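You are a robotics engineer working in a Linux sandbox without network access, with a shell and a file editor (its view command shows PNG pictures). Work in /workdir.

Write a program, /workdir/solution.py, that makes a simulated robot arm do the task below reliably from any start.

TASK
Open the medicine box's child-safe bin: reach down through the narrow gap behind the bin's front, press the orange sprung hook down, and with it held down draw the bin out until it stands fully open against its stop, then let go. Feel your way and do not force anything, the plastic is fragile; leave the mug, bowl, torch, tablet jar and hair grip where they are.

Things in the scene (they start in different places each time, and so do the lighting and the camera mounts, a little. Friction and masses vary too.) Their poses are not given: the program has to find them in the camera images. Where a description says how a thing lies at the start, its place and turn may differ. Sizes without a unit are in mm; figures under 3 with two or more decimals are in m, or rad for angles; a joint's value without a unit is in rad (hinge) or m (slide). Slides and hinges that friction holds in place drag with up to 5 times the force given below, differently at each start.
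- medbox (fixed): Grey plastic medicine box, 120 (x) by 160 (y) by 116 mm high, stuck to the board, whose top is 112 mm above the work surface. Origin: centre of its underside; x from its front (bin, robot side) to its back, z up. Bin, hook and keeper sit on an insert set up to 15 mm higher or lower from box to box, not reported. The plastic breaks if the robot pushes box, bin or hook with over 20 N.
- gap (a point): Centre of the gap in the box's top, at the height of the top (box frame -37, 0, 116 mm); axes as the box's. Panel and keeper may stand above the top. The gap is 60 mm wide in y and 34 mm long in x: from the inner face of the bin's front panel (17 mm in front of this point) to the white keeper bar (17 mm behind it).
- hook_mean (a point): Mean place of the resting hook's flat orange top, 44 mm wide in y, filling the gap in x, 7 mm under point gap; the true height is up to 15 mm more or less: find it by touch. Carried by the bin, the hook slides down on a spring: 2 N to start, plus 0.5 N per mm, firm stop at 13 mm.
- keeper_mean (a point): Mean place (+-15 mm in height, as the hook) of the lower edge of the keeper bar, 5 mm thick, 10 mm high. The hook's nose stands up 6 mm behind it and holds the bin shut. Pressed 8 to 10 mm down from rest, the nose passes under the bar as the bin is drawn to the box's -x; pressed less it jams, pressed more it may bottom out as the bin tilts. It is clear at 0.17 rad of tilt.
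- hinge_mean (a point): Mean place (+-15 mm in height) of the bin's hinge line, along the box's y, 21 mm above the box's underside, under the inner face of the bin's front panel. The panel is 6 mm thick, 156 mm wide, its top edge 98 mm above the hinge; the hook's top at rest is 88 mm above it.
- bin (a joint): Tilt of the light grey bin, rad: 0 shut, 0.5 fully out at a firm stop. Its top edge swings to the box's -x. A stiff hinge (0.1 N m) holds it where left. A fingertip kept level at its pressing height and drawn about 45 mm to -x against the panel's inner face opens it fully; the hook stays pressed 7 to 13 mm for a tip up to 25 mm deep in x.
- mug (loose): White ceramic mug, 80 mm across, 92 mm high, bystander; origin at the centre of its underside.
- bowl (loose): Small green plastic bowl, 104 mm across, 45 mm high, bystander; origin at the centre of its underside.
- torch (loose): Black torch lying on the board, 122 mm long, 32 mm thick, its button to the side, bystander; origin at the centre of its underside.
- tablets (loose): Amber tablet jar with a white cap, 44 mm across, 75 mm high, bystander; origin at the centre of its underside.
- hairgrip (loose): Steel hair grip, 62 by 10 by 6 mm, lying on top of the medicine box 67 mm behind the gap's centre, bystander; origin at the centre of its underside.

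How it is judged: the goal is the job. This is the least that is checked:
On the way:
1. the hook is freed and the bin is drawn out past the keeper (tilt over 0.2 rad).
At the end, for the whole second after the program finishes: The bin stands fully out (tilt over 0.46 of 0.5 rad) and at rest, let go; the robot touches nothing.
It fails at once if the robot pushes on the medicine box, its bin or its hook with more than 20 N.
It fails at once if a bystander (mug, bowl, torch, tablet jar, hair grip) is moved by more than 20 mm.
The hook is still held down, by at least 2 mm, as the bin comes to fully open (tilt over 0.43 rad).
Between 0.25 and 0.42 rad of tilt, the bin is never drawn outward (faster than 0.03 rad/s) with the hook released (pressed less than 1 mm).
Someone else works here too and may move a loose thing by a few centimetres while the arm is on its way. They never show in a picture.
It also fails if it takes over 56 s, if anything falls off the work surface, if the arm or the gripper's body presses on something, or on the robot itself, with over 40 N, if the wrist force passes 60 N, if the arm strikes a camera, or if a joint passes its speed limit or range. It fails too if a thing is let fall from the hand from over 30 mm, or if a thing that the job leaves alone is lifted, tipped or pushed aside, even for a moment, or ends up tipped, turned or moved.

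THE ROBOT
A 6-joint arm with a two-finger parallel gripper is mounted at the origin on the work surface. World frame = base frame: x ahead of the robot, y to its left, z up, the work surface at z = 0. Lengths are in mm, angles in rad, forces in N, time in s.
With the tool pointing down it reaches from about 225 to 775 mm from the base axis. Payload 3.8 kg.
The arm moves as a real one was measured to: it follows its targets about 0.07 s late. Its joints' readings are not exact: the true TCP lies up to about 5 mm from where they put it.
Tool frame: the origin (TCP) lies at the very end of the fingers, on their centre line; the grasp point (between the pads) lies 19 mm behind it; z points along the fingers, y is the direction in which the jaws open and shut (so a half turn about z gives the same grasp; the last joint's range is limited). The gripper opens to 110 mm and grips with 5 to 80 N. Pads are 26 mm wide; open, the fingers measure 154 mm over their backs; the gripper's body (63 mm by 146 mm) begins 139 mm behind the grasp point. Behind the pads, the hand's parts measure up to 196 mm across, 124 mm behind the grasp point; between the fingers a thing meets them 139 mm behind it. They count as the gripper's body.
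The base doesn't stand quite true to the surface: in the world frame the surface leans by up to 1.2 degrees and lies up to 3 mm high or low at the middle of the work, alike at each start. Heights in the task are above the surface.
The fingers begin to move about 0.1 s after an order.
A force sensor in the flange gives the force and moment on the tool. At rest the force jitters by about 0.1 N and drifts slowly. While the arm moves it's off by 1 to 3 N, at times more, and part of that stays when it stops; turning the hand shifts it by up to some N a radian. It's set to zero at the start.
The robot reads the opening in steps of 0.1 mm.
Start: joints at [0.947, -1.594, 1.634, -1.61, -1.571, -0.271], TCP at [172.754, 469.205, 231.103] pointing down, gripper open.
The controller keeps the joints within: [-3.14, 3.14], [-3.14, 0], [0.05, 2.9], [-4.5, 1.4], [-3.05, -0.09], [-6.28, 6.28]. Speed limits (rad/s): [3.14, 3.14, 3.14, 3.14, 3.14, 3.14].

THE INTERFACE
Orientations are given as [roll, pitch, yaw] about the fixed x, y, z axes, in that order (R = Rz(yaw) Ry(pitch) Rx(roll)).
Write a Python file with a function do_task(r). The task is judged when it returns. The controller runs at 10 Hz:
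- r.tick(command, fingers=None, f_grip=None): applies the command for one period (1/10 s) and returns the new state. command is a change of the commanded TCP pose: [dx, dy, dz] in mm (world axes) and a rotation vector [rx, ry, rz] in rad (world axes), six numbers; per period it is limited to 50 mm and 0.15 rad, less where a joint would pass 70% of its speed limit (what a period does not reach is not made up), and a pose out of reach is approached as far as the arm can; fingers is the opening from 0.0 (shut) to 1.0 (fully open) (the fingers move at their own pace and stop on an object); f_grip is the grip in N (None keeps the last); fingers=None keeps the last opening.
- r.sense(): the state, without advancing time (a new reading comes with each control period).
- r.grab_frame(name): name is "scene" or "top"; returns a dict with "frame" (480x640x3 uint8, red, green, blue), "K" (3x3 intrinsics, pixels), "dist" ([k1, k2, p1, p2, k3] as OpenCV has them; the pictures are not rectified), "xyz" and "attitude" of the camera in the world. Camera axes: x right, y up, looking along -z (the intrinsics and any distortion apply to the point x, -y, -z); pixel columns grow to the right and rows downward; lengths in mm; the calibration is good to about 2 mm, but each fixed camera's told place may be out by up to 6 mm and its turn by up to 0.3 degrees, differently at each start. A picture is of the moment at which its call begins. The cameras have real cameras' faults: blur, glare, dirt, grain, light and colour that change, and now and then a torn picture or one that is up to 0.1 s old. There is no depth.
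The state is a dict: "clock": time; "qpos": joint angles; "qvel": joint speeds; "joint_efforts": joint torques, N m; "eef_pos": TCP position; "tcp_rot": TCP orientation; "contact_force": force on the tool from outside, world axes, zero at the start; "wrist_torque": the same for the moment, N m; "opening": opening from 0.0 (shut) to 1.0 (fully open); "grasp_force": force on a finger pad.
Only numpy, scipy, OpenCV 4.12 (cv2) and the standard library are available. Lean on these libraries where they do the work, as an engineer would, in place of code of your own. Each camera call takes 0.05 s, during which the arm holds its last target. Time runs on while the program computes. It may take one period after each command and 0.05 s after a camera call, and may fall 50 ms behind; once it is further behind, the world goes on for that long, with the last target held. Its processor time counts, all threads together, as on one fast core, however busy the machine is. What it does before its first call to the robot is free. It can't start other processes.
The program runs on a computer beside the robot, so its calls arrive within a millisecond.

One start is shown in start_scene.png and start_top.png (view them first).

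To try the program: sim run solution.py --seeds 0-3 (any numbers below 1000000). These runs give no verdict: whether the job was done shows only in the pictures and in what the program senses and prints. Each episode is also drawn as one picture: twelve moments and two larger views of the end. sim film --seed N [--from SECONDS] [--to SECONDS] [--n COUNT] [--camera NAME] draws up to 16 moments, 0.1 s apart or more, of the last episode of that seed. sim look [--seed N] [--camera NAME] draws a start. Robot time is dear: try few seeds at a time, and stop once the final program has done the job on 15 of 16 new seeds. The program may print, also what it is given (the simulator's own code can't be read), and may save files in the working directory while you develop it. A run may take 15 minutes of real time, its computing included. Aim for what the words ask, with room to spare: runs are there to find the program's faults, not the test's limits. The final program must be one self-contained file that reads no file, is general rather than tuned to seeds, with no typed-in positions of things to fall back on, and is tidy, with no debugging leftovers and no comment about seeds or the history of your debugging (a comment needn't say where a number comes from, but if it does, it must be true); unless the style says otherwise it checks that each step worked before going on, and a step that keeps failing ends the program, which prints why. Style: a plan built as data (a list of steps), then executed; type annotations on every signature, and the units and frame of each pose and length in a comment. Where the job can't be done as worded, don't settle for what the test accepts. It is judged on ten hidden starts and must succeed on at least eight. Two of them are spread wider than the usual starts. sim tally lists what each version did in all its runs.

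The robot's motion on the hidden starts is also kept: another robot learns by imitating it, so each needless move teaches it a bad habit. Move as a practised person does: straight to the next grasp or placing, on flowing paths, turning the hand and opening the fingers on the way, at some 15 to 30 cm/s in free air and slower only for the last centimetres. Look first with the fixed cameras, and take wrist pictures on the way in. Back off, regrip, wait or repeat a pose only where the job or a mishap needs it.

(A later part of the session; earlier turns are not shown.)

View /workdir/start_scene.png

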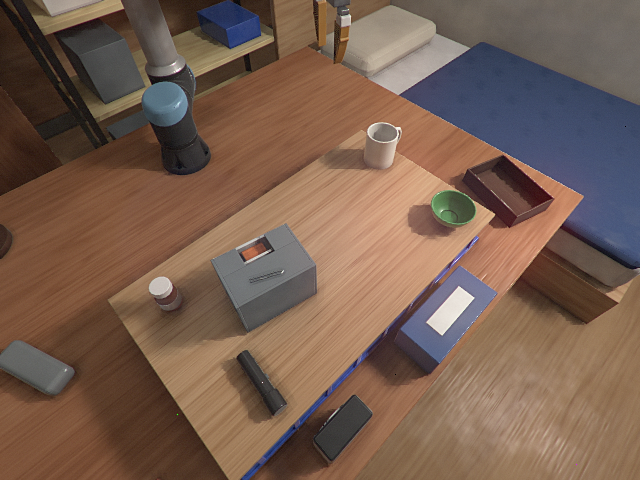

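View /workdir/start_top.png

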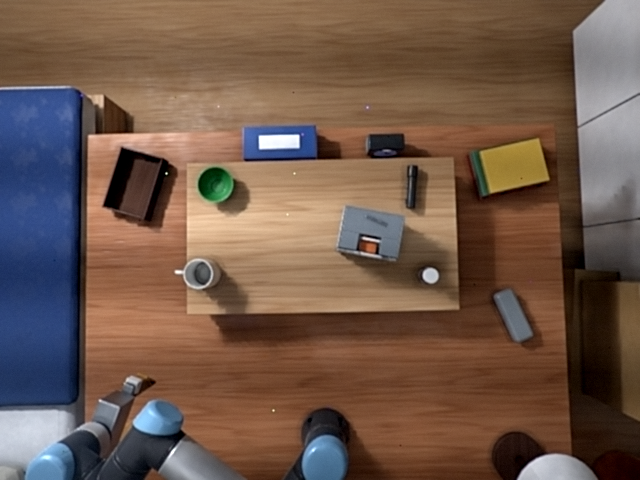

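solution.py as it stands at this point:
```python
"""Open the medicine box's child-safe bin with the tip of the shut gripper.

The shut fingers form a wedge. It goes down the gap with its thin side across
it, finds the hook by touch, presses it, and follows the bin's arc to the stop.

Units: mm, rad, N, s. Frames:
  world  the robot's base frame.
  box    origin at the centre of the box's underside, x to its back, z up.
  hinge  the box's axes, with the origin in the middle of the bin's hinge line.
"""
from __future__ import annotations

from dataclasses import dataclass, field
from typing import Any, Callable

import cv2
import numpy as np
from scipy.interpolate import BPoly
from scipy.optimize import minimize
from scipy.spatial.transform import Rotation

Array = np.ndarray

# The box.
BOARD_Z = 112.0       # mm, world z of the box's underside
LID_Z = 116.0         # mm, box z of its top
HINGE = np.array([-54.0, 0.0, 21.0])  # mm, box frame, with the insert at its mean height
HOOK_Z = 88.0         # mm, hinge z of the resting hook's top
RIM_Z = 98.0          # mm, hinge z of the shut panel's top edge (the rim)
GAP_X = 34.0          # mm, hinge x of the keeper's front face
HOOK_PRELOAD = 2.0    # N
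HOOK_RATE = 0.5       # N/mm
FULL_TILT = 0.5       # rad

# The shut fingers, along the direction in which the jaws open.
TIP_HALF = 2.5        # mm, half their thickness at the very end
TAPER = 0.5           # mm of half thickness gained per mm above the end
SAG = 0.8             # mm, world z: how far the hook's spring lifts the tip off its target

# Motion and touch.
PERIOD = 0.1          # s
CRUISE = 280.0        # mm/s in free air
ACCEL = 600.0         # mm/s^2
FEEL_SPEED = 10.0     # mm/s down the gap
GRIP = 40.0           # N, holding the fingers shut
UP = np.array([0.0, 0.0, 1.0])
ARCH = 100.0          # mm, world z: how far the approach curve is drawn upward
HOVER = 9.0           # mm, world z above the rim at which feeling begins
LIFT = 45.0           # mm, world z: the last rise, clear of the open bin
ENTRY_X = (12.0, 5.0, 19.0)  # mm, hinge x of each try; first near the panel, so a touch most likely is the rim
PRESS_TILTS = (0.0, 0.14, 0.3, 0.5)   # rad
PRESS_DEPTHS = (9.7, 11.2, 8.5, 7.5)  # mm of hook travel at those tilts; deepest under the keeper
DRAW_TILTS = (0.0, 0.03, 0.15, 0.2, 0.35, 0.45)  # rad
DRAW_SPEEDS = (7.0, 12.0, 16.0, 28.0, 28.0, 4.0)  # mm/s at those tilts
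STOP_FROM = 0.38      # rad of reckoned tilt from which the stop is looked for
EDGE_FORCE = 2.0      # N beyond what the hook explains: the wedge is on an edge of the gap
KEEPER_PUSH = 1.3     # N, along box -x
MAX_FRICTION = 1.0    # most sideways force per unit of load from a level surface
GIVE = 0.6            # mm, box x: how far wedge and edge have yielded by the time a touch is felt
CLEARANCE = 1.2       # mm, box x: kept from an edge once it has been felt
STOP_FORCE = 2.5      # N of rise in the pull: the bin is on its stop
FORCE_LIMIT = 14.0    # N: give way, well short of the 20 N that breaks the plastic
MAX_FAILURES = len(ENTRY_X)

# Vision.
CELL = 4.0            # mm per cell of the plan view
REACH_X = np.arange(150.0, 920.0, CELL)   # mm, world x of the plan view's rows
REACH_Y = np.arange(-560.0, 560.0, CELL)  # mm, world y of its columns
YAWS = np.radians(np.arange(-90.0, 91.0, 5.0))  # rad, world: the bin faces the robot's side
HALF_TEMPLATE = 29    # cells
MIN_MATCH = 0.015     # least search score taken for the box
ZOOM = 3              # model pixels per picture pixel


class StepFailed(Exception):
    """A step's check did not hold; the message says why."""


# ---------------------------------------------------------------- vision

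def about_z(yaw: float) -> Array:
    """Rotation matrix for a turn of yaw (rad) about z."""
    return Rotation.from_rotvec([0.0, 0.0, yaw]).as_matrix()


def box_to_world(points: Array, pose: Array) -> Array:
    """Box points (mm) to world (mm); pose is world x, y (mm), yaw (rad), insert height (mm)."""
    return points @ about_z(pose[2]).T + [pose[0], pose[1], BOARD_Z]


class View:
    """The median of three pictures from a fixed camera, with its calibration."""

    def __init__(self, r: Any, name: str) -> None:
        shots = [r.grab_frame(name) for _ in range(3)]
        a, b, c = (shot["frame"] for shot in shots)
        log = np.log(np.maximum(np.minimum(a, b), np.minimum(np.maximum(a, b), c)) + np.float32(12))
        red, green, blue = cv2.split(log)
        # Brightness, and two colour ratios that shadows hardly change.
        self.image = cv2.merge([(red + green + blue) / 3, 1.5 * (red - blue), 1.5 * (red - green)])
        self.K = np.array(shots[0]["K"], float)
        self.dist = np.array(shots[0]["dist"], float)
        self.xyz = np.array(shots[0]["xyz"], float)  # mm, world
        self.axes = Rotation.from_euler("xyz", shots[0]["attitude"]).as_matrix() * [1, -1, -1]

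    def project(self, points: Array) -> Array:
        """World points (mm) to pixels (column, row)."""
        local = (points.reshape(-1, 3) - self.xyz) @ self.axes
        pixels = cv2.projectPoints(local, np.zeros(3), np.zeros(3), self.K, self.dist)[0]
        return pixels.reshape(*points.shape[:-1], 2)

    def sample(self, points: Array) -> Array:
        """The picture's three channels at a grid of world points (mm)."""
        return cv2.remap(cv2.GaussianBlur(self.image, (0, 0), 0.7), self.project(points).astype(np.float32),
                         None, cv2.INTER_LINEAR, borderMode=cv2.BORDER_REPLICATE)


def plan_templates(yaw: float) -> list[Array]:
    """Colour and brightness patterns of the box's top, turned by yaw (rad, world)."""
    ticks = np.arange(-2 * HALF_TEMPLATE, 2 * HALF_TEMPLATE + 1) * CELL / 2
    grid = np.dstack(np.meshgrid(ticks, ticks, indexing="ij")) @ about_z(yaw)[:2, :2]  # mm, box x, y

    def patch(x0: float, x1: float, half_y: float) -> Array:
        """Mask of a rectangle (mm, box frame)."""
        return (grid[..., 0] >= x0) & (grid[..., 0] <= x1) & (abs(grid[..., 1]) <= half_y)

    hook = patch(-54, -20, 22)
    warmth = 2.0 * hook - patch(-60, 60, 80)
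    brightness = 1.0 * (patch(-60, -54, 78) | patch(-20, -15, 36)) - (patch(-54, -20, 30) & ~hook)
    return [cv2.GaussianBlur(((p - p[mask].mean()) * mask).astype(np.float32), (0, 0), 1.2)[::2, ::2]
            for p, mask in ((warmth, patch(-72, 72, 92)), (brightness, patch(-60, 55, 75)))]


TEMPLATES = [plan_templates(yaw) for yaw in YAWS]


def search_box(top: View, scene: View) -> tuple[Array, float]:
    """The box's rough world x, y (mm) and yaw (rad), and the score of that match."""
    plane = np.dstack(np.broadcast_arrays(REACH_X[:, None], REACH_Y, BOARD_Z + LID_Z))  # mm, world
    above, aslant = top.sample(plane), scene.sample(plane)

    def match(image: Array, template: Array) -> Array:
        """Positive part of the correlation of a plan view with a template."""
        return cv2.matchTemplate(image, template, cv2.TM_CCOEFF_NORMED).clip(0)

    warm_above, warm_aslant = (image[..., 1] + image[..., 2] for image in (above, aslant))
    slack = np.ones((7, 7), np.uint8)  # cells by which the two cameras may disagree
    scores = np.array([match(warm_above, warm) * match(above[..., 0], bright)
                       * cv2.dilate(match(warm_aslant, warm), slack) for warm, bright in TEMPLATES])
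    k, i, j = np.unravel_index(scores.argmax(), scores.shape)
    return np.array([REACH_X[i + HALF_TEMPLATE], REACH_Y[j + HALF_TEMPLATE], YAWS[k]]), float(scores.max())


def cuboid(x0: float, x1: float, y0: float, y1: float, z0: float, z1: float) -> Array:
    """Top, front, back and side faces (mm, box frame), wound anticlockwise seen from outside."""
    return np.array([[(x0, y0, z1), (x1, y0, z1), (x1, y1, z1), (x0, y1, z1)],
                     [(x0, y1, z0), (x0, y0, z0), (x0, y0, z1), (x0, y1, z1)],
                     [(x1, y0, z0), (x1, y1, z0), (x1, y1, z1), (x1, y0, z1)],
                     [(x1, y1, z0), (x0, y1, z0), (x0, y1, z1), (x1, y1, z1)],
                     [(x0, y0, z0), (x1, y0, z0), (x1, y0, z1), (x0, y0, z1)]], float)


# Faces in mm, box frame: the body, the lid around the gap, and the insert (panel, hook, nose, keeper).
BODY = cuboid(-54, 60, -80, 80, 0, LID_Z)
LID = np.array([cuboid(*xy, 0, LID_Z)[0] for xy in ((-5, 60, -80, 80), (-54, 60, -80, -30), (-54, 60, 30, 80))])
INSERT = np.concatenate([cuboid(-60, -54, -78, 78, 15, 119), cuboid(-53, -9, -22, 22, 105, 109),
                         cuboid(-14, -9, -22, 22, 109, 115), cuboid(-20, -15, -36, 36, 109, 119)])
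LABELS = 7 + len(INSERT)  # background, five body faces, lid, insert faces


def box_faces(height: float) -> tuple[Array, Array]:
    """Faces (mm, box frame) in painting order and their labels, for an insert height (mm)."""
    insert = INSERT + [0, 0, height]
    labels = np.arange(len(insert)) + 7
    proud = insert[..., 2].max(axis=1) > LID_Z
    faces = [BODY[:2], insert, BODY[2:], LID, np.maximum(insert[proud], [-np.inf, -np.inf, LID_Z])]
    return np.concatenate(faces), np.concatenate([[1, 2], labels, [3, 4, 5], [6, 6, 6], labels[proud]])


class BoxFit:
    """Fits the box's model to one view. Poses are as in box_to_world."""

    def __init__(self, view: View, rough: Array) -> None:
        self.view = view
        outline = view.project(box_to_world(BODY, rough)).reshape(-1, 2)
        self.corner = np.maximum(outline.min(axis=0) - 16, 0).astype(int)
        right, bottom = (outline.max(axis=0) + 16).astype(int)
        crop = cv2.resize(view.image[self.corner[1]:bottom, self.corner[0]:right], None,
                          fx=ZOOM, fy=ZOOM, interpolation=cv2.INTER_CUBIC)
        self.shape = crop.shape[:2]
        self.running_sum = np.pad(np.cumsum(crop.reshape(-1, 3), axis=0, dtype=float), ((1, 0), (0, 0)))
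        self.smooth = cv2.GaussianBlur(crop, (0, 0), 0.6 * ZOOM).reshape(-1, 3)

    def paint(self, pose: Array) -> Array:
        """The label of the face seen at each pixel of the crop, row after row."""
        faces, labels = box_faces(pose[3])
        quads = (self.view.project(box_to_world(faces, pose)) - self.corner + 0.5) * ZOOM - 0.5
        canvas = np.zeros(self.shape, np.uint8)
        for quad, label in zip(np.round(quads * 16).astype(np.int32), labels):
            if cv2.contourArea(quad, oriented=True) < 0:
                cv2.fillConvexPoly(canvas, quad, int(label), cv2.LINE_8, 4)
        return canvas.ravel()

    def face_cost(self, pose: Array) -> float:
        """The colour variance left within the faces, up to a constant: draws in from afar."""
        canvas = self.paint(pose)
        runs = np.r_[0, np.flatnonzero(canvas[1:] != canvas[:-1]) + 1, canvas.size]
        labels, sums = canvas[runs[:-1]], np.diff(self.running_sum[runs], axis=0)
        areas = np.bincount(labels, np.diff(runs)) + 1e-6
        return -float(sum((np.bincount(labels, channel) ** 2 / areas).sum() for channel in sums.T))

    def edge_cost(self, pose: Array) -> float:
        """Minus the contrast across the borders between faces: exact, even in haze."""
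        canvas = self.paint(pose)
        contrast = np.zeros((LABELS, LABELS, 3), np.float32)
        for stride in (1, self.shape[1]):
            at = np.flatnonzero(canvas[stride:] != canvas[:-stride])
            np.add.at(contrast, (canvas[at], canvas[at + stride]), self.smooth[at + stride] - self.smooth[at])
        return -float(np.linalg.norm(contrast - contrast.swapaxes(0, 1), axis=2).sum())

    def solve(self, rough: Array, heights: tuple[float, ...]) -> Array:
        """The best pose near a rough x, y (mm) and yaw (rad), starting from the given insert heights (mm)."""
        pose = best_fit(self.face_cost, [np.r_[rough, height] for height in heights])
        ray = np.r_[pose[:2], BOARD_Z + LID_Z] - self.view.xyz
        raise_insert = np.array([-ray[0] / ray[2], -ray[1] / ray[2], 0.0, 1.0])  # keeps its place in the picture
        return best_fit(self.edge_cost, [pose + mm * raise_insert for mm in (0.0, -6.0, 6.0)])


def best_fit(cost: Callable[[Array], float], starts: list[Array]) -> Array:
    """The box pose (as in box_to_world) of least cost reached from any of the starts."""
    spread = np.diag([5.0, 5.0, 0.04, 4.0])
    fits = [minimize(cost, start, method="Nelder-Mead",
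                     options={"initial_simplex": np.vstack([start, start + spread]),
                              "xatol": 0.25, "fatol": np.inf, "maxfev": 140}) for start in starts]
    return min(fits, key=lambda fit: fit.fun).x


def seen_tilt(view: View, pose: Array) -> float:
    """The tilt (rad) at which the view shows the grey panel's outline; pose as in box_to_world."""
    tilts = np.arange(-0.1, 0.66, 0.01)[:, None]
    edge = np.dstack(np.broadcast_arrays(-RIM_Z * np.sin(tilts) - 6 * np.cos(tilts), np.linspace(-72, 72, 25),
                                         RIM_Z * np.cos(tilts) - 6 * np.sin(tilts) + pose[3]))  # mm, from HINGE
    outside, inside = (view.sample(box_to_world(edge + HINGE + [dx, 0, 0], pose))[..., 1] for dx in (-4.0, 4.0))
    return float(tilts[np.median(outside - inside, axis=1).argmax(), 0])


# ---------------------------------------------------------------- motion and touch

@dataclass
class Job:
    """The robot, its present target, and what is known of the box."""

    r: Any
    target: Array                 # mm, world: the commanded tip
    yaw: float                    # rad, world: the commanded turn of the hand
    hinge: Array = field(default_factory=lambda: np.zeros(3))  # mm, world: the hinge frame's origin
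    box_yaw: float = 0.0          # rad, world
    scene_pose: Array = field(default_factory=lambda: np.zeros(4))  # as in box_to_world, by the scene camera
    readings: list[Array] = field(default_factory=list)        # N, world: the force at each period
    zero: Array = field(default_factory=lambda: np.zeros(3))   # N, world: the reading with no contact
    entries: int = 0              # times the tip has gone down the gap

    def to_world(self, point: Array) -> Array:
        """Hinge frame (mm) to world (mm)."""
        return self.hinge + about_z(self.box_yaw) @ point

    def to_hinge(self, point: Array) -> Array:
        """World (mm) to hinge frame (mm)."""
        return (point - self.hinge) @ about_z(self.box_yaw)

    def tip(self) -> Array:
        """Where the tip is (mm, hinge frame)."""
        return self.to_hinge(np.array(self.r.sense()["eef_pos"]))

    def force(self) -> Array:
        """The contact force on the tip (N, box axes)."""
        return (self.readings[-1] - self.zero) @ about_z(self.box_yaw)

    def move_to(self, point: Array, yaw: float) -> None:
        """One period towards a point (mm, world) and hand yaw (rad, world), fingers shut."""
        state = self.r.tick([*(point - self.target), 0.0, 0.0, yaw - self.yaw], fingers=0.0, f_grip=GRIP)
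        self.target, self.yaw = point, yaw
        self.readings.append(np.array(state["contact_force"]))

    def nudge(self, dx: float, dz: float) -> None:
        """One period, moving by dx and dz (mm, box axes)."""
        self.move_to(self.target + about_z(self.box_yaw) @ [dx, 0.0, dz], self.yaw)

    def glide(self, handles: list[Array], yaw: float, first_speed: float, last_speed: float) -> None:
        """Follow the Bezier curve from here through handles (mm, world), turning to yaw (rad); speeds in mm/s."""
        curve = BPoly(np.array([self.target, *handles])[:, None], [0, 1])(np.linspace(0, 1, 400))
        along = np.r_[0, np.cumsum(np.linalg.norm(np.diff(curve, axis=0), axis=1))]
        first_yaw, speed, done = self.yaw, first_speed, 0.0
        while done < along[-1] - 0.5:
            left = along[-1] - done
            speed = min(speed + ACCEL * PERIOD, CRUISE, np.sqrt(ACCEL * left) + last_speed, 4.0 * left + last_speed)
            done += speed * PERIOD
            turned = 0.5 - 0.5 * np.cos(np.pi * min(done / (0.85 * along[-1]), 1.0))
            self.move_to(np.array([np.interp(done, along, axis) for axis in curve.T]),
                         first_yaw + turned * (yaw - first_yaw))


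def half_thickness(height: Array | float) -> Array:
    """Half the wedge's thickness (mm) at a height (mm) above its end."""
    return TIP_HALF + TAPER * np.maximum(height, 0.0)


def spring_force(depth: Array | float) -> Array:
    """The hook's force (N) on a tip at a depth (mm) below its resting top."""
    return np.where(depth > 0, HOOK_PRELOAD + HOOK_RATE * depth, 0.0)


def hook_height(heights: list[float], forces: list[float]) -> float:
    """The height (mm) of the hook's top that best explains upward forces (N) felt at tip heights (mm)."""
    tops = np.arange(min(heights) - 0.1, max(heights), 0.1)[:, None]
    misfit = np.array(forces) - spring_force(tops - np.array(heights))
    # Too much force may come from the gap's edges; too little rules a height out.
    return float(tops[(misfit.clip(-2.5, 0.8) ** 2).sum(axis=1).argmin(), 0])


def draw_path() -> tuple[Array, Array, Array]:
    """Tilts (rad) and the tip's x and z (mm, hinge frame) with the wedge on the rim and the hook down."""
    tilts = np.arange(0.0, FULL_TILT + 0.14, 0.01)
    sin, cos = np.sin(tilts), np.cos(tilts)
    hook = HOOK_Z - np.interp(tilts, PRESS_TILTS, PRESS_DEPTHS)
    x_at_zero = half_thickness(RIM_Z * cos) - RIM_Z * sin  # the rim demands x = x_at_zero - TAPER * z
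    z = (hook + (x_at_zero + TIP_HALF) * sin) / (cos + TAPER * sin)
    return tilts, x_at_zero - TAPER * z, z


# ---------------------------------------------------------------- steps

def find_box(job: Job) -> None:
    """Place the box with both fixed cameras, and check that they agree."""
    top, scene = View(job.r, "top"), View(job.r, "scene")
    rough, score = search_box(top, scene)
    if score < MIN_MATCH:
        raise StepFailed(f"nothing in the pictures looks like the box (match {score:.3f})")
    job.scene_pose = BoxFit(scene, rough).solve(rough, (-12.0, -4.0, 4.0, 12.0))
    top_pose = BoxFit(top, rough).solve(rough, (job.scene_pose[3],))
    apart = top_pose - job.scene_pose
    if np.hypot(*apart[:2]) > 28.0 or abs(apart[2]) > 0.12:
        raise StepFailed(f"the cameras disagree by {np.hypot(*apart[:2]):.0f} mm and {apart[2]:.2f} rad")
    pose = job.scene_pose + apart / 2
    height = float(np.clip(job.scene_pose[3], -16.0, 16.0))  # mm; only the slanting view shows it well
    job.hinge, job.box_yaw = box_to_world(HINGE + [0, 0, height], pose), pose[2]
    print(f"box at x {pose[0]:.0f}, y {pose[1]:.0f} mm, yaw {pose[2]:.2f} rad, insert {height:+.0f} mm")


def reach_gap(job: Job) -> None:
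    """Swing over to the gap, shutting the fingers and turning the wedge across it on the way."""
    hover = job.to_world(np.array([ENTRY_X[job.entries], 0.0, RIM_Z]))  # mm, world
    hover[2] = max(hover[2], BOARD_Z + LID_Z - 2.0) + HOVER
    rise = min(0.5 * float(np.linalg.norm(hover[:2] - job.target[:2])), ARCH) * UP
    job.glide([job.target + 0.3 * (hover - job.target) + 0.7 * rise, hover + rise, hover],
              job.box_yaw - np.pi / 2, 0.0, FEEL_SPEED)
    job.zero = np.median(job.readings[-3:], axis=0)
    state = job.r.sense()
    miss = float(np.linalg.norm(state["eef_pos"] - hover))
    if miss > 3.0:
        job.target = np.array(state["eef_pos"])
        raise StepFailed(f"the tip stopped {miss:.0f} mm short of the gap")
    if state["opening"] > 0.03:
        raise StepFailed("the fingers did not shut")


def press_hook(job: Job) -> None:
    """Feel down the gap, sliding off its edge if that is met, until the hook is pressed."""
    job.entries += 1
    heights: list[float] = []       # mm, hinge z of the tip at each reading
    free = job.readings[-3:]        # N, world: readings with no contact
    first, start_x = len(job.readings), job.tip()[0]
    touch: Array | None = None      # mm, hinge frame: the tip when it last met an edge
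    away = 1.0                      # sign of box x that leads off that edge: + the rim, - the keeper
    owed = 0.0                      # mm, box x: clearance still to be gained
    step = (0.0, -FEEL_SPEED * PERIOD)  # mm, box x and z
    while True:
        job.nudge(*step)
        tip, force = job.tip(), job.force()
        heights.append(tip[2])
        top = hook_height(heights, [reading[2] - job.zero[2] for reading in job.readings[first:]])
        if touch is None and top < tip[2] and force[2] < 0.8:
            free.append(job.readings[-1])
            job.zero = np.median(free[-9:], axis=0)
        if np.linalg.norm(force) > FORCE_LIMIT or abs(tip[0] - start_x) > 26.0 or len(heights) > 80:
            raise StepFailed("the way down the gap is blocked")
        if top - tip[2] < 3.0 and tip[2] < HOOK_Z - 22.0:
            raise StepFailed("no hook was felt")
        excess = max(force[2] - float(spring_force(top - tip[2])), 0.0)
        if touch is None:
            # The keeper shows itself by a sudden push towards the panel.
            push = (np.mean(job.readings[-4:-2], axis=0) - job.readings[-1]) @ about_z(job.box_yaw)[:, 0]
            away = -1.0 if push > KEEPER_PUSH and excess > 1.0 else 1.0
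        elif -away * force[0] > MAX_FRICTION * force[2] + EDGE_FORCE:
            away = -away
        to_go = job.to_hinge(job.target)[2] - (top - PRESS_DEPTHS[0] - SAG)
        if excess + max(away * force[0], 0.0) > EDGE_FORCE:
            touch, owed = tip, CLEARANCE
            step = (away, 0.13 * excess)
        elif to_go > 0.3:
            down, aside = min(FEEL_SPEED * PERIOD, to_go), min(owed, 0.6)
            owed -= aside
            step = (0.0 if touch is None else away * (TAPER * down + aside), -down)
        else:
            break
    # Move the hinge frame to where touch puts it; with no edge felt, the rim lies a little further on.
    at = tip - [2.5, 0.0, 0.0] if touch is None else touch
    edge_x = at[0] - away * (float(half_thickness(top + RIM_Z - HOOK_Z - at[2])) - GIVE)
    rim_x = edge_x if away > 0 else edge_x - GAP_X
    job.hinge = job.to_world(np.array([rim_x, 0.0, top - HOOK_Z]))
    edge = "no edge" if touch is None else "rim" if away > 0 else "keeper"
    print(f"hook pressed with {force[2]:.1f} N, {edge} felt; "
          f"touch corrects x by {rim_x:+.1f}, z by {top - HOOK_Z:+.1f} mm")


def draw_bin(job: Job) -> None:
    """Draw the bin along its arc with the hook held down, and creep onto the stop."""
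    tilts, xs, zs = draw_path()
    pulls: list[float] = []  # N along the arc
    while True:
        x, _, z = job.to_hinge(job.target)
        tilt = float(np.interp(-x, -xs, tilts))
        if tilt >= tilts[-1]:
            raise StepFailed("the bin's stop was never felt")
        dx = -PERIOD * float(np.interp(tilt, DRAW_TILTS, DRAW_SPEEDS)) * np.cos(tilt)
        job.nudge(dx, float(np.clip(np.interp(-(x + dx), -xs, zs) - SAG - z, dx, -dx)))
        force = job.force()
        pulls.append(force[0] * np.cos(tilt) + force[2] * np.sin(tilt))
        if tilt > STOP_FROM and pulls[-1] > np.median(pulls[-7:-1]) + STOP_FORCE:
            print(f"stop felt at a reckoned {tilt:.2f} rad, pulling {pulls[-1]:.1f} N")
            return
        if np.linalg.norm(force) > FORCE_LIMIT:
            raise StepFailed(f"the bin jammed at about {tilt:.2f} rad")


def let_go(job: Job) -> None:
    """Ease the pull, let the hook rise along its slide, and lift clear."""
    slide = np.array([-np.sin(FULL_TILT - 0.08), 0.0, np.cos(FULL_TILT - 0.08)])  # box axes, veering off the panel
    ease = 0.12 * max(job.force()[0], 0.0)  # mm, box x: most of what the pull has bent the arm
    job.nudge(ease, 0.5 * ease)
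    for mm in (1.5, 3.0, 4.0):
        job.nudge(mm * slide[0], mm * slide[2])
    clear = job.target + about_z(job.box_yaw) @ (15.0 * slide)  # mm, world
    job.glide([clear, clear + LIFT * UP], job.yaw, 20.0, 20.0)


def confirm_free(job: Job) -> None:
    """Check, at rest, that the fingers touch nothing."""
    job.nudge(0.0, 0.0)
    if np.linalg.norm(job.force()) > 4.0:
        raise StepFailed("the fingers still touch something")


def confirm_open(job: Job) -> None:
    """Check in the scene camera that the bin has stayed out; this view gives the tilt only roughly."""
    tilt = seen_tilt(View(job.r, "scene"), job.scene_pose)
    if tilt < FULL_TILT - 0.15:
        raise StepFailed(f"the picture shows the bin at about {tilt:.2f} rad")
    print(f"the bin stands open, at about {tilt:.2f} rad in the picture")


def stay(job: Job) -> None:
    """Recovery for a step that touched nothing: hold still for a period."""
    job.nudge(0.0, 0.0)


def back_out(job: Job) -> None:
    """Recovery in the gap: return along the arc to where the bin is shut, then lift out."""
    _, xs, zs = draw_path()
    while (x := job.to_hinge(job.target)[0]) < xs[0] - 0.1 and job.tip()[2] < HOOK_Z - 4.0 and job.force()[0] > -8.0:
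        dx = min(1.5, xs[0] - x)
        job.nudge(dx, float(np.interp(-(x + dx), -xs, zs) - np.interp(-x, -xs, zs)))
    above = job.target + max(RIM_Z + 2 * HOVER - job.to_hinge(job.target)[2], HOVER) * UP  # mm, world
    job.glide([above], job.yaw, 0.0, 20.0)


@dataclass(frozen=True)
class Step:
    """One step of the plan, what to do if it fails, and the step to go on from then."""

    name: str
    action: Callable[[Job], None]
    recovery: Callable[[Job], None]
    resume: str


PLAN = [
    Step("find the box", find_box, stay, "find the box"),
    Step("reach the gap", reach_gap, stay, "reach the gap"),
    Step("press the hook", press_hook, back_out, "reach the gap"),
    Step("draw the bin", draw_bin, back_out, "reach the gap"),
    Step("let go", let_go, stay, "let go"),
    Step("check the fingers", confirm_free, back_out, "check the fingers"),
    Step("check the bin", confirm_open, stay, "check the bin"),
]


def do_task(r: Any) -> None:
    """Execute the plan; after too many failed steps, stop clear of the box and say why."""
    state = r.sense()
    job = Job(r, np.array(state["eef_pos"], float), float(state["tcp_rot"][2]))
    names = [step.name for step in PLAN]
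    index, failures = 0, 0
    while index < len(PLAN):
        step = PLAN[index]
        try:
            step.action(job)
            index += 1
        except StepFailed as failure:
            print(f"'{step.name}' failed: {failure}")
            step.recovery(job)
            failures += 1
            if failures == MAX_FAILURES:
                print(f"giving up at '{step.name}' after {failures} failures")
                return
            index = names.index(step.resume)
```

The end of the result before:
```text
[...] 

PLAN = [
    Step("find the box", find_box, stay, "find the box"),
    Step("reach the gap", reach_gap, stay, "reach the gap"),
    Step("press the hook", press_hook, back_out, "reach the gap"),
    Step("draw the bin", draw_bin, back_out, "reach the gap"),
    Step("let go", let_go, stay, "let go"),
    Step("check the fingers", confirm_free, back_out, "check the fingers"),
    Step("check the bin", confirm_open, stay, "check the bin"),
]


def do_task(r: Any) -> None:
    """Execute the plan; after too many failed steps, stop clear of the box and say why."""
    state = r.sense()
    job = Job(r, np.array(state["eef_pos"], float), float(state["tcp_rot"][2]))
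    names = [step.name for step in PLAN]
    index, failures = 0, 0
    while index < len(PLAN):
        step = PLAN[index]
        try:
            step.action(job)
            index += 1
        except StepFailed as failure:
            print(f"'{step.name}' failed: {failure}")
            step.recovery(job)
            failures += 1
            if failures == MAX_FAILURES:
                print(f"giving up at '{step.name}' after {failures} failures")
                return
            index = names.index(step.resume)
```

```bash
cd /workdir; python3 - <<'E'
s=open('solution.py').read()
def rep(a,b):
    global s
    assert s.count(a)==1,a
    s=s.replace(a,b)
rep("(0.0, 0.03, 0.15, 0.2, 0.35, 0.45)  # rad","(0.04, 0.07, 0.15, 0.2, 0.35, 0.45)  # rad")
rep("(7.0, 12.0, 16.0, 28.0, 28.0, 4.0)  # mm/s at those tilts","(6.5, 14.0, 16.0, 28.0, 28.0, 4.0)  # mm/s at those tilts; slow where something firm may be met")
rep("STOP_FROM = 0.38      # rad of reckoned tilt from which the stop is looked for\n","""STOP_TILTS = (0.38, 0.46, 0.49)  # rad; the stop is looked for from the first
STOP_RISES = (5.0, 4.0, 2.5)     # N of rise in the pull taken for the stop at those tilts
""")
rep("STOP_FORCE = 2.5      # N of rise in the pull: the bin is on its stop\n","")
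rep("if tilt > STOP_FROM and pulls[-1] > np.median(pulls[-7:-1]) + STOP_FORCE:","if tilt > STOP_TILTS[0] and pulls[-1] - np.median(pulls[-7:-1]) > np.interp(tilt, STOP_TILTS, STOP_RISES):")
s=s[:s.index("def back_out")]+'''def lift_out(job: Job) -> None:
    """Recovery from a contact: rise straight up to above the rim."""
    above = job.target + max(RIM_Z + 2 * HOVER - job.to_hinge(job.target)[2], HOVER) * UP  # mm, world
    job.glide([above], job.yaw, 0.0, 20.0)


def back_out(job: Job) -> None:
    """Recovery from a failed draw: return along the arc while that goes lightly, then lift out."""
    _, xs, zs = draw_path()
    while (x := job.to_hinge(job.target)[0]) < xs[0] - 0.1 and job.force()[0] > -8.0:
        dx = min(1.5, xs[0] - x)
        job.nudge(dx, float(np.interp(-(x + dx), -xs, zs) - np.interp(-x, -xs, zs)))
    lift_out(job)


'''+s[s.index("@dataclass(frozen=True)"):]
rep("press_hook, back_out","press_hook, lift_out");rep("confirm_free, back_out","confirm_free, lift_out")
rep("    while True:\n        x, _, z = job.to_hinge(job.target)\n","    while True:\n        x, _, z = job.to_hinge(job.target)  # mm, hinge frame\n")
rep("at = tip - [2.5, 0.0, 0.0] if touch is None else touch","at = tip - [2.5, 0.0, 0.0] if touch is None else touch  # mm, hinge frame")
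open('solution.py','w').write(s)
E
cat > inj.py <<'E'

_D=PRESS_DEPTHS
def ph(job):
    global PRESS_DEPTHS
    PRESS_DEPTHS=(4.,4.,4.,4.) if job.entries==0 else _D
    press_hook(job)
PLAN[2]=Step("press the hook", ph, lift_out, "reach the gap")
E
awk 'length>120{print FNR}' solution.py; cat solution.py inj.py tail_dev.py > dev.py; sim run dev.py --seeds 10 | grep -v drawn
```

```text
seed 10: ran (20.26 s, 0.36 s of it while the program computed)
  peaks (forces smoothed over 0.04 s; joint_speed as a share of its limit): {'wrist_N': 14.13, 'joint_speed': 0.3}
  printed:
    box at x 589, y 35 mm, yaw 0.00 rad, insert -4 mm
    hook pressed with 3.9 N, no edge felt; touch corrects x by +0.8, z by +1.1 mm
    'draw the bin' failed: the bin jammed at about 0.04 rad
    hook pressed with 7.3 N, rim felt; touch corrects x by -0.9, z by +0.1 mm
    stop felt at a reckoned 0.49 rad, pulling 8.2 N
    the bin stands open, at about 0.49 rad in the picture
    902.601 t 16.7083
1 run
```

```bash
cd /workdir; sim run solution.py --seeds 1000-1007; sim run solution.py --seeds 1008-1015; sim tally
```

```text
seed 1000: ran (14.35 s, 0.4 s of it while the program computed)
  peaks (forces smoothed over 0.04 s; joint_speed as a share of its limit): {'wrist_N': 8.6, 'joint_speed': 0.2}
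  printed:
    box at x 688, y -62 mm, yaw -0.67 rad, insert -5 mm
    hook pressed with 6.4 N, rim felt; touch corrects x by +1.2, z by +2.1 mm
    stop felt at a reckoned 0.51 rad, pulling 7.5 N
    the bin stands open, at about 0.48 rad in the picture
seed 1001: ran (13.92 s, 0.38 s of it while the program computed)
  peaks (forces smoothed over 0.04 s; joint_speed as a share of its limit): {'wrist_N': 8.73, 'joint_speed': 0.26}
  printed:
    box at x 589, y -121 mm, yaw -0.20 rad, insert -4 mm
    hook pressed with 6.9 N, rim felt; touch corrects x by +5.1, z by +4.0 mm
    stop felt at a reckoned 0.50 rad, pulling 6.4 N
    the bin stands open, at about 0.50 rad in the picture
seed 1002: ran (14.04 s, 0.39 s of it while the program computed)
  peaks (forces smoothed over 0.04 s; joint_speed as a share of its limit): {'wrist_N': 9.6, 'joint_speed': 0.31}
  printed:
    box at x 616, y -29 mm, yaw 0.09 rad, insert +3 mm
    hook pressed with 6.4 N, rim felt; touch corrects x by +4.6, z by +2.8 mm
    stop felt at a reckoned 0.51 rad, pulling 9.3 N
    the bin stands open, at about 0.51 rad in the picture
seed 1003: ran (14.21 s, 0.46 s of it while the program computed)
  peaks (forces smoothed over 0.04 s; joint_speed as a share of its limit): {'wrist_N': 9.51, 'joint_speed': 0.43}
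  printed:
    box at x 554, y -27 mm, yaw 0.46 rad, insert +5 mm
    hook pressed with 6.5 N, rim felt; touch corrects x by +4.4, z by +3.9 mm
    stop felt at a reckoned 0.51 rad, pulling 7.7 N
    the bin stands open, at about 0.52 rad in the picture
seed 1004: ran (14.52 s, 0.47 s of it while the program computed)
  peaks (forces smoothed over 0.04 s; joint_speed as a share of its limit): {'wrist_N': 8.99, 'joint_speed': 0.3}
  printed:
    box at x 675, y 0 mm, yaw 0.14 rad, insert +8 mm
    hook pressed with 6.4 N, rim felt; touch corrects x by +5.1, z by +1.6 mm
    stop felt at a reckoned 0.51 rad, pulling 7.7 N
    the bin stands open, at about 0.51 rad in the picture
seed 1005: ran (14.39 s, 0.44 s of it while the program computed)
  peaks (forces smoothed over 0.04 s; joint_speed as a share of its limit): {'wrist_N': 9.54, 'joint_speed': 0.29}
  printed:
    box at x 682, y 76 mm, yaw 0.11 rad, insert +9 mm
    hook pressed with 6.8 N, rim felt; touch corrects x by +6.0, z by +3.2 mm
    stop felt at a reckoned 0.51 rad, pulling 8.3 N
    the bin stands open, at about 0.50 rad in the picture
seed 1006: ran (14.22 s, 0.38 s of it while the program computed)
  peaks (forces smoothed over 0.04 s; joint_speed as a share of its limit): {'wrist_N': 9.34, 'joint_speed': 0.25}
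  printed:
    box at x 656, y 60 mm, yaw -0.11 rad, insert -8 mm
    hook pressed with 5.9 N, rim felt; touch corrects x by +4.9, z by +2.0 mm
    stop felt at a reckoned 0.51 rad, pulling 8.1 N
    the bin stands open, at about 0.48 rad in the picture
seed 1007: ran (14.09 s, 0.44 s of it while the program computed)
  peaks (forces smoothed over 0.04 s; joint_speed as a share of its limit): {'wrist_N': 8.67, 'joint_speed': 0.32}
  printed:
    box at x 542, y -7 mm, yaw 0.02 rad, insert +11 mm
    hook pressed with 6.9 N, rim felt; touch corrects x by +3.7, z by +3.2 mm
    stop felt at a reckoned 0.51 rad, pulling 7.6 N
    the bin stands open, at about 0.52 rad in the picture
seed 1000 drawn, picture: /workdir/pics/film_53_1000.png
seed 1001 drawn, picture: /workdir/pics/film_53_1001.png
seed 1002 drawn, picture: /workdir/pics/film_53_1002.png
seed 1003 drawn, picture: /workdir/pics/film_53_1003.png
seed 1004 drawn, picture: /workdir/pics/film_53_1004.png
seed 1005 drawn, picture: /workdir/pics/film_53_1005.png
seed 1006 drawn, picture: /workdir/pics/film_53_1006.png
seed 1007 drawn, picture: /workdir/pics/film_53_1007.png
8 run
seed 1008: ran (13.97 s, 0.42 s of it while the program computed)
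  peaks (forces smoothed over 0.04 s; joint_speed as a share of its limit): {'wrist_N': 8.94, 'joint_speed': 0.49}
  printed:
    box at x 494, y 47 mm, yaw 0.56 rad, insert -8 mm
    hook pressed with 6.4 N, rim felt; touch corrects x by +1.5, z by +2.9 mm
    stop felt at a reckoned 0.51 rad, pulling 7.0 N
    the bin stands open, at about 0.51 rad in the picture
seed 1009: ran (14.39 s, 0.44 s of it while the program computed)
  peaks (forces smoothed over 0.04 s; joint_speed as a share of its limit): {'wrist_N': 9.12, 'joint_speed': 0.25}
  printed:
    box at x 506, y -146 mm, yaw -0.52 rad, insert +13 mm
    hook pressed with 6.9 N, rim felt; touch corrects x by +4.1, z by +4.4 mm
    stop felt at a reckoned 0.51 rad, pulling 7.9 N
    the bin stands open, at about 0.52 rad in the picture
seed 1010: ran (14.02 s, 0.47 s of it while the program computed)
  peaks (forces smoothed over 0.04 s; joint_speed as a share of its limit): {'wrist_N': 9.46, 'joint_speed': 0.33}
  printed:
    box at x 626, y -15 mm, yaw 0.19 rad, insert -4 mm
    hook pressed with 7.1 N, rim felt; touch corrects x by +7.3, z by +3.0 mm
    stop felt at a reckoned 0.50 rad, pulling 8.6 N
    the bin stands open, at about 0.51 rad in the picture
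seed 1011: ran (13.96 s, 0.41 s of it while the program computed)
  peaks (forces smoothed over 0.04 s; joint_speed as a share of its limit): {'wrist_N': 9.32, 'joint_speed': 0.22}
  printed:
    box at x 557, y -42 mm, yaw -0.40 rad, insert +5 mm
    hook pressed with 6.4 N, rim felt; touch corrects x by +1.8, z by +2.1 mm
    stop felt at a reckoned 0.51 rad, pulling 6.9 N
    the bin stands open, at about 0.54 rad in the picture
seed 1012: ran (14.42 s, 0.37 s of it while the program computed)
  peaks (forces smoothed over 0.04 s; joint_speed as a share of its limit): {'wrist_N': 9.82, 'joint_speed': 0.32}
  printed:
    box at x 549, y -60 mm, yaw 0.03 rad, insert -4 mm
    hook pressed with 6.5 N, rim felt; touch corrects x by +3.4, z by +1.9 mm
    stop felt at a reckoned 0.51 rad, pulling 8.6 N
    the bin stands open, at about 0.51 rad in the picture
seed 1013: ran (14.54 s, 0.49 s of it while the program computed)
  peaks (forces smoothed over 0.04 s; joint_speed as a share of its limit): {'wrist_N': 8.61, 'joint_speed': 0.25}
  printed:
    box at x 545, y -195 mm, yaw -0.48 rad, insert +14 mm
    hook pressed with 6.1 N, rim felt; touch corrects x by +4.9, z by +4.8 mm
    stop felt at a reckoned 0.51 rad, pulling 7.2 N
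    the bin stands open, at about 0.52 rad in the picture
seed 1014: ran (14.45 s, 0.4 s of it while the program computed)
  peaks (forces smoothed over 0.04 s; joint_speed as a share of its limit): {'wrist_N': 10.44, 'joint_speed': 0.37}
  printed:
    box at x 593, y -72 mm, yaw 0.31 rad, insert +3 mm
    hook pressed with 6.8 N, rim felt; touch corrects x by +3.6, z by +3.3 mm
    stop felt at a reckoned 0.51 rad, pulling 8.9 N
    the bin stands open, at about 0.50 rad in the picture
seed 1015: ran (14.12 s, 0.37 s of it while the program computed)
  peaks (forces smoothed over 0.04 s; joint_speed as a share of its limit): {'wrist_N': 8.54, 'joint_speed': 0.33}
  printed:
    box at x 689, y 140 mm, yaw 0.29 rad, insert -9 mm
    hook pressed with 6.8 N, rim felt; touch corrects x by +6.9, z by +2.8 mm
    stop felt at a reckoned 0.50 rad, pulling 8.0 N
    the bin stands open, at about 0.50 rad in the picture
seed 1008 drawn, picture: /workdir/pics/film_61_1008.png
seed 1009 drawn, picture: /workdir/pics/film_61_1009.png
seed 1010 drawn, picture: /workdir/pics/film_61_1010.png
seed 1011 drawn, picture: /workdir/pics/film_61_1011.png
seed 1012 drawn, picture: /workdir/pics/film_61_1012.png
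seed 1013 drawn, picture: /workdir/pics/film_61_1013.png
seed 1014 drawn, picture: /workdir/pics/film_61_1014.png
seed 1015 drawn, picture: /workdir/pics/film_61_1015.png
8 run
version 1, cap.py: 8 runs, on seeds 0-7; peak wrist force 0 N, highest fall 0 mm, largest shift of a thing to be left alone 0 mm
version 2, fing.py: 1 runs, on seeds 0; peak wrist force 2 N, highest fall 0 mm, largest shift of a thing to be left alone 0 mm
version 3, probe.py: 1 runs, on seeds 0; peak wrist force 14 N, highest fall 0 mm, largest shift of a thing to be left alone 0 mm
version 4, cap.py: 16 runs, on seeds 8-23; peak wrist force 0 N, highest fall 0 mm, largest shift of a thing to be left alone 0 mm
version 5, dev.py: 4 runs, on seeds 1-4; peak wrist force 10 N, highest fall 0 mm, largest shift of a thing to be left alone 0 mm
version 6, dev.py: 8 runs, on seeds 4,8-14; peak wrist force 11 N, highest fall 0 mm, largest shift of a thing to be left alone 0 mm
version 7, dev.py: 4 runs, on seeds 8-11; peak wrist force 15 N, highest fall 0 mm, largest shift of a thing to be left alone 0 mm
version 8, dev.py: 2 runs, on seeds 8-9; peak wrist force 11 N, highest fall 0 mm, largest shift of a thing to be left alone 0 mm
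version 9, dev.py: 1 runs, on seeds 10; peak wrist force 14 N, highest fall 0 mm, largest shift of a thing to be left alone 0 mm
version 10, solution.py as it stands: 16 runs, on seeds 1000-1015; peak wrist force 10 N, highest fall 0 mm, largest shift of a thing to be left alone 0 mm
```

```bash
cd /workdir; python3 - <<'E'
import cv2,glob,numpy as np
o=[]
for f in sorted(glob.glob('pics/film_*_10??.png'),key=lambda f:f[-8:]):
    im=cv2.imread(f); o.append(cv2.resize(im[-450:,600:][90:330,170:450],(480,411),interpolation=cv2.INTER_CUBIC))
cv2.imwrite('a.png',np.vstack([np.hstack(o[i:i+4]) for i in range(0,16,4)]))
E
```

View /workdir/a.png

View /workdir/pics/film_61_1015.png

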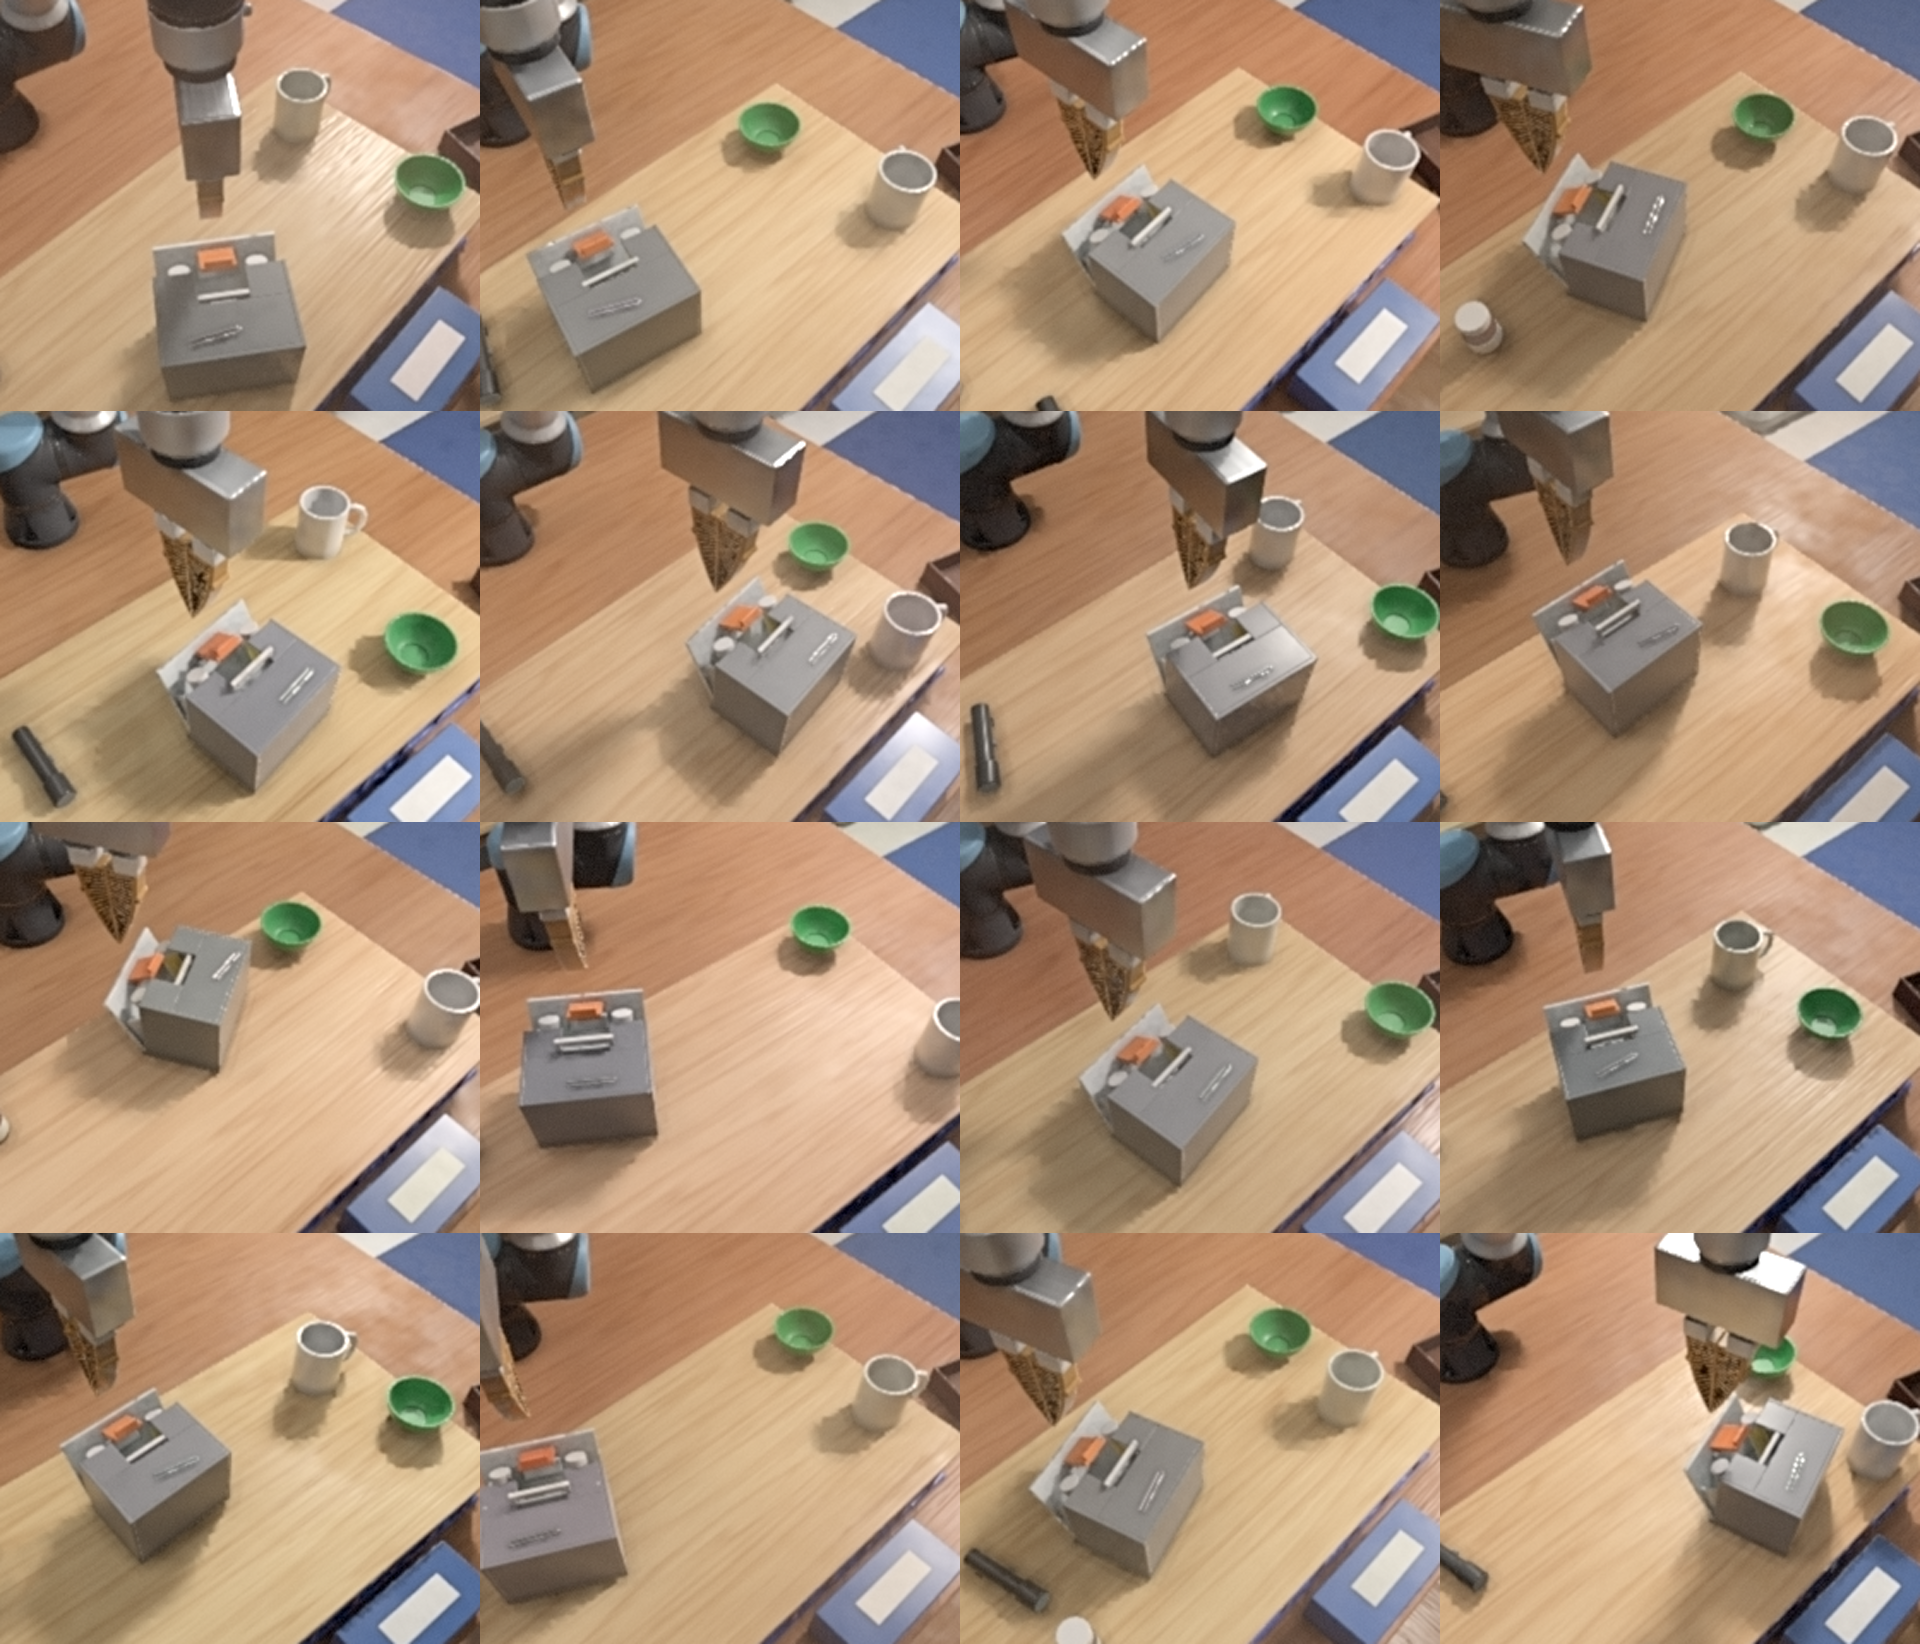

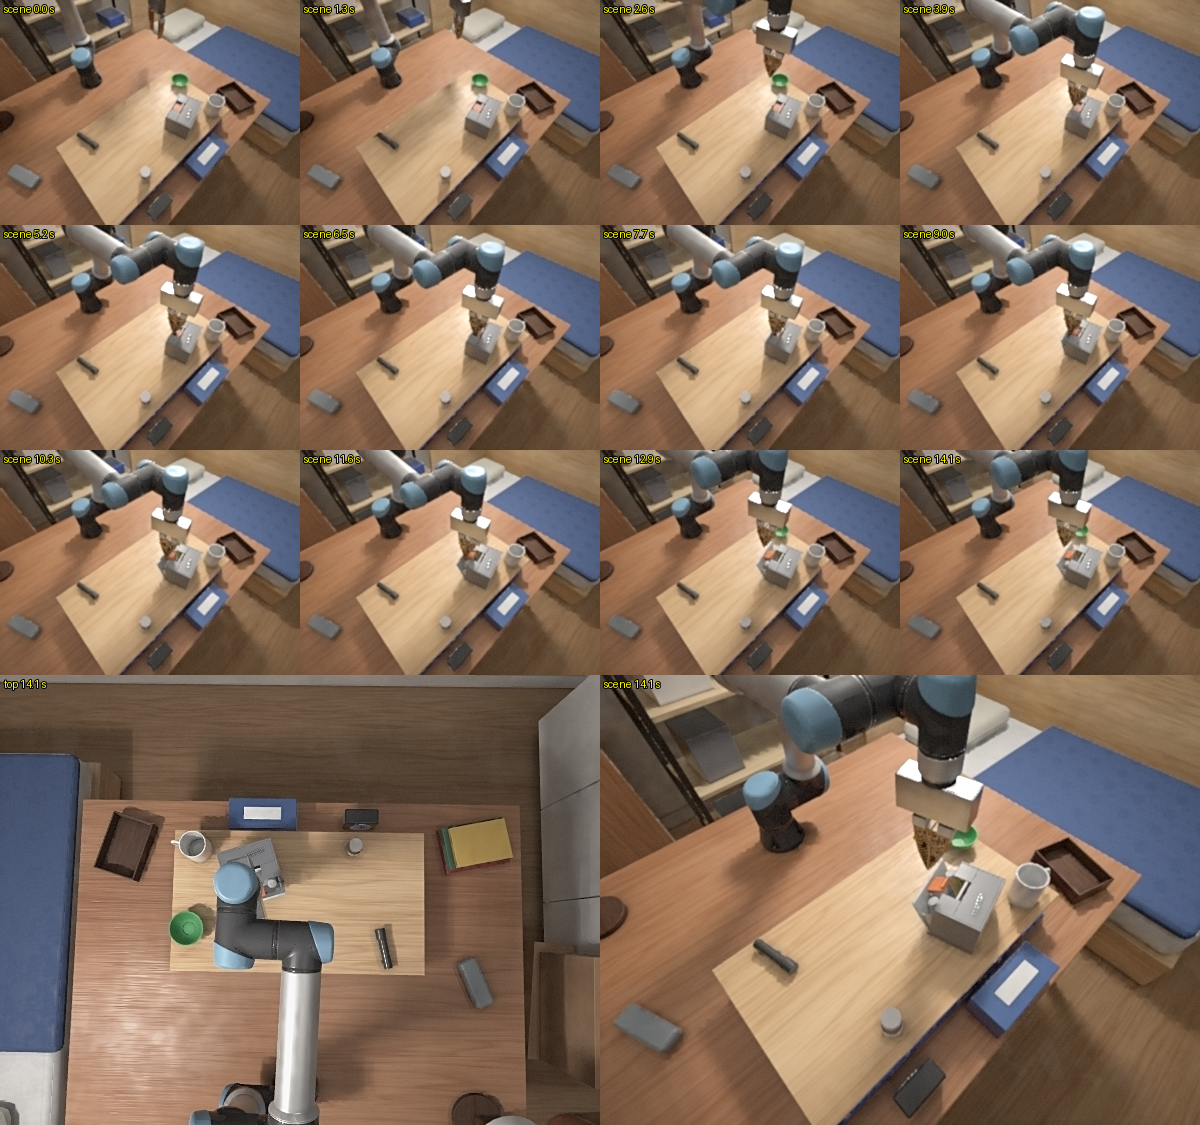

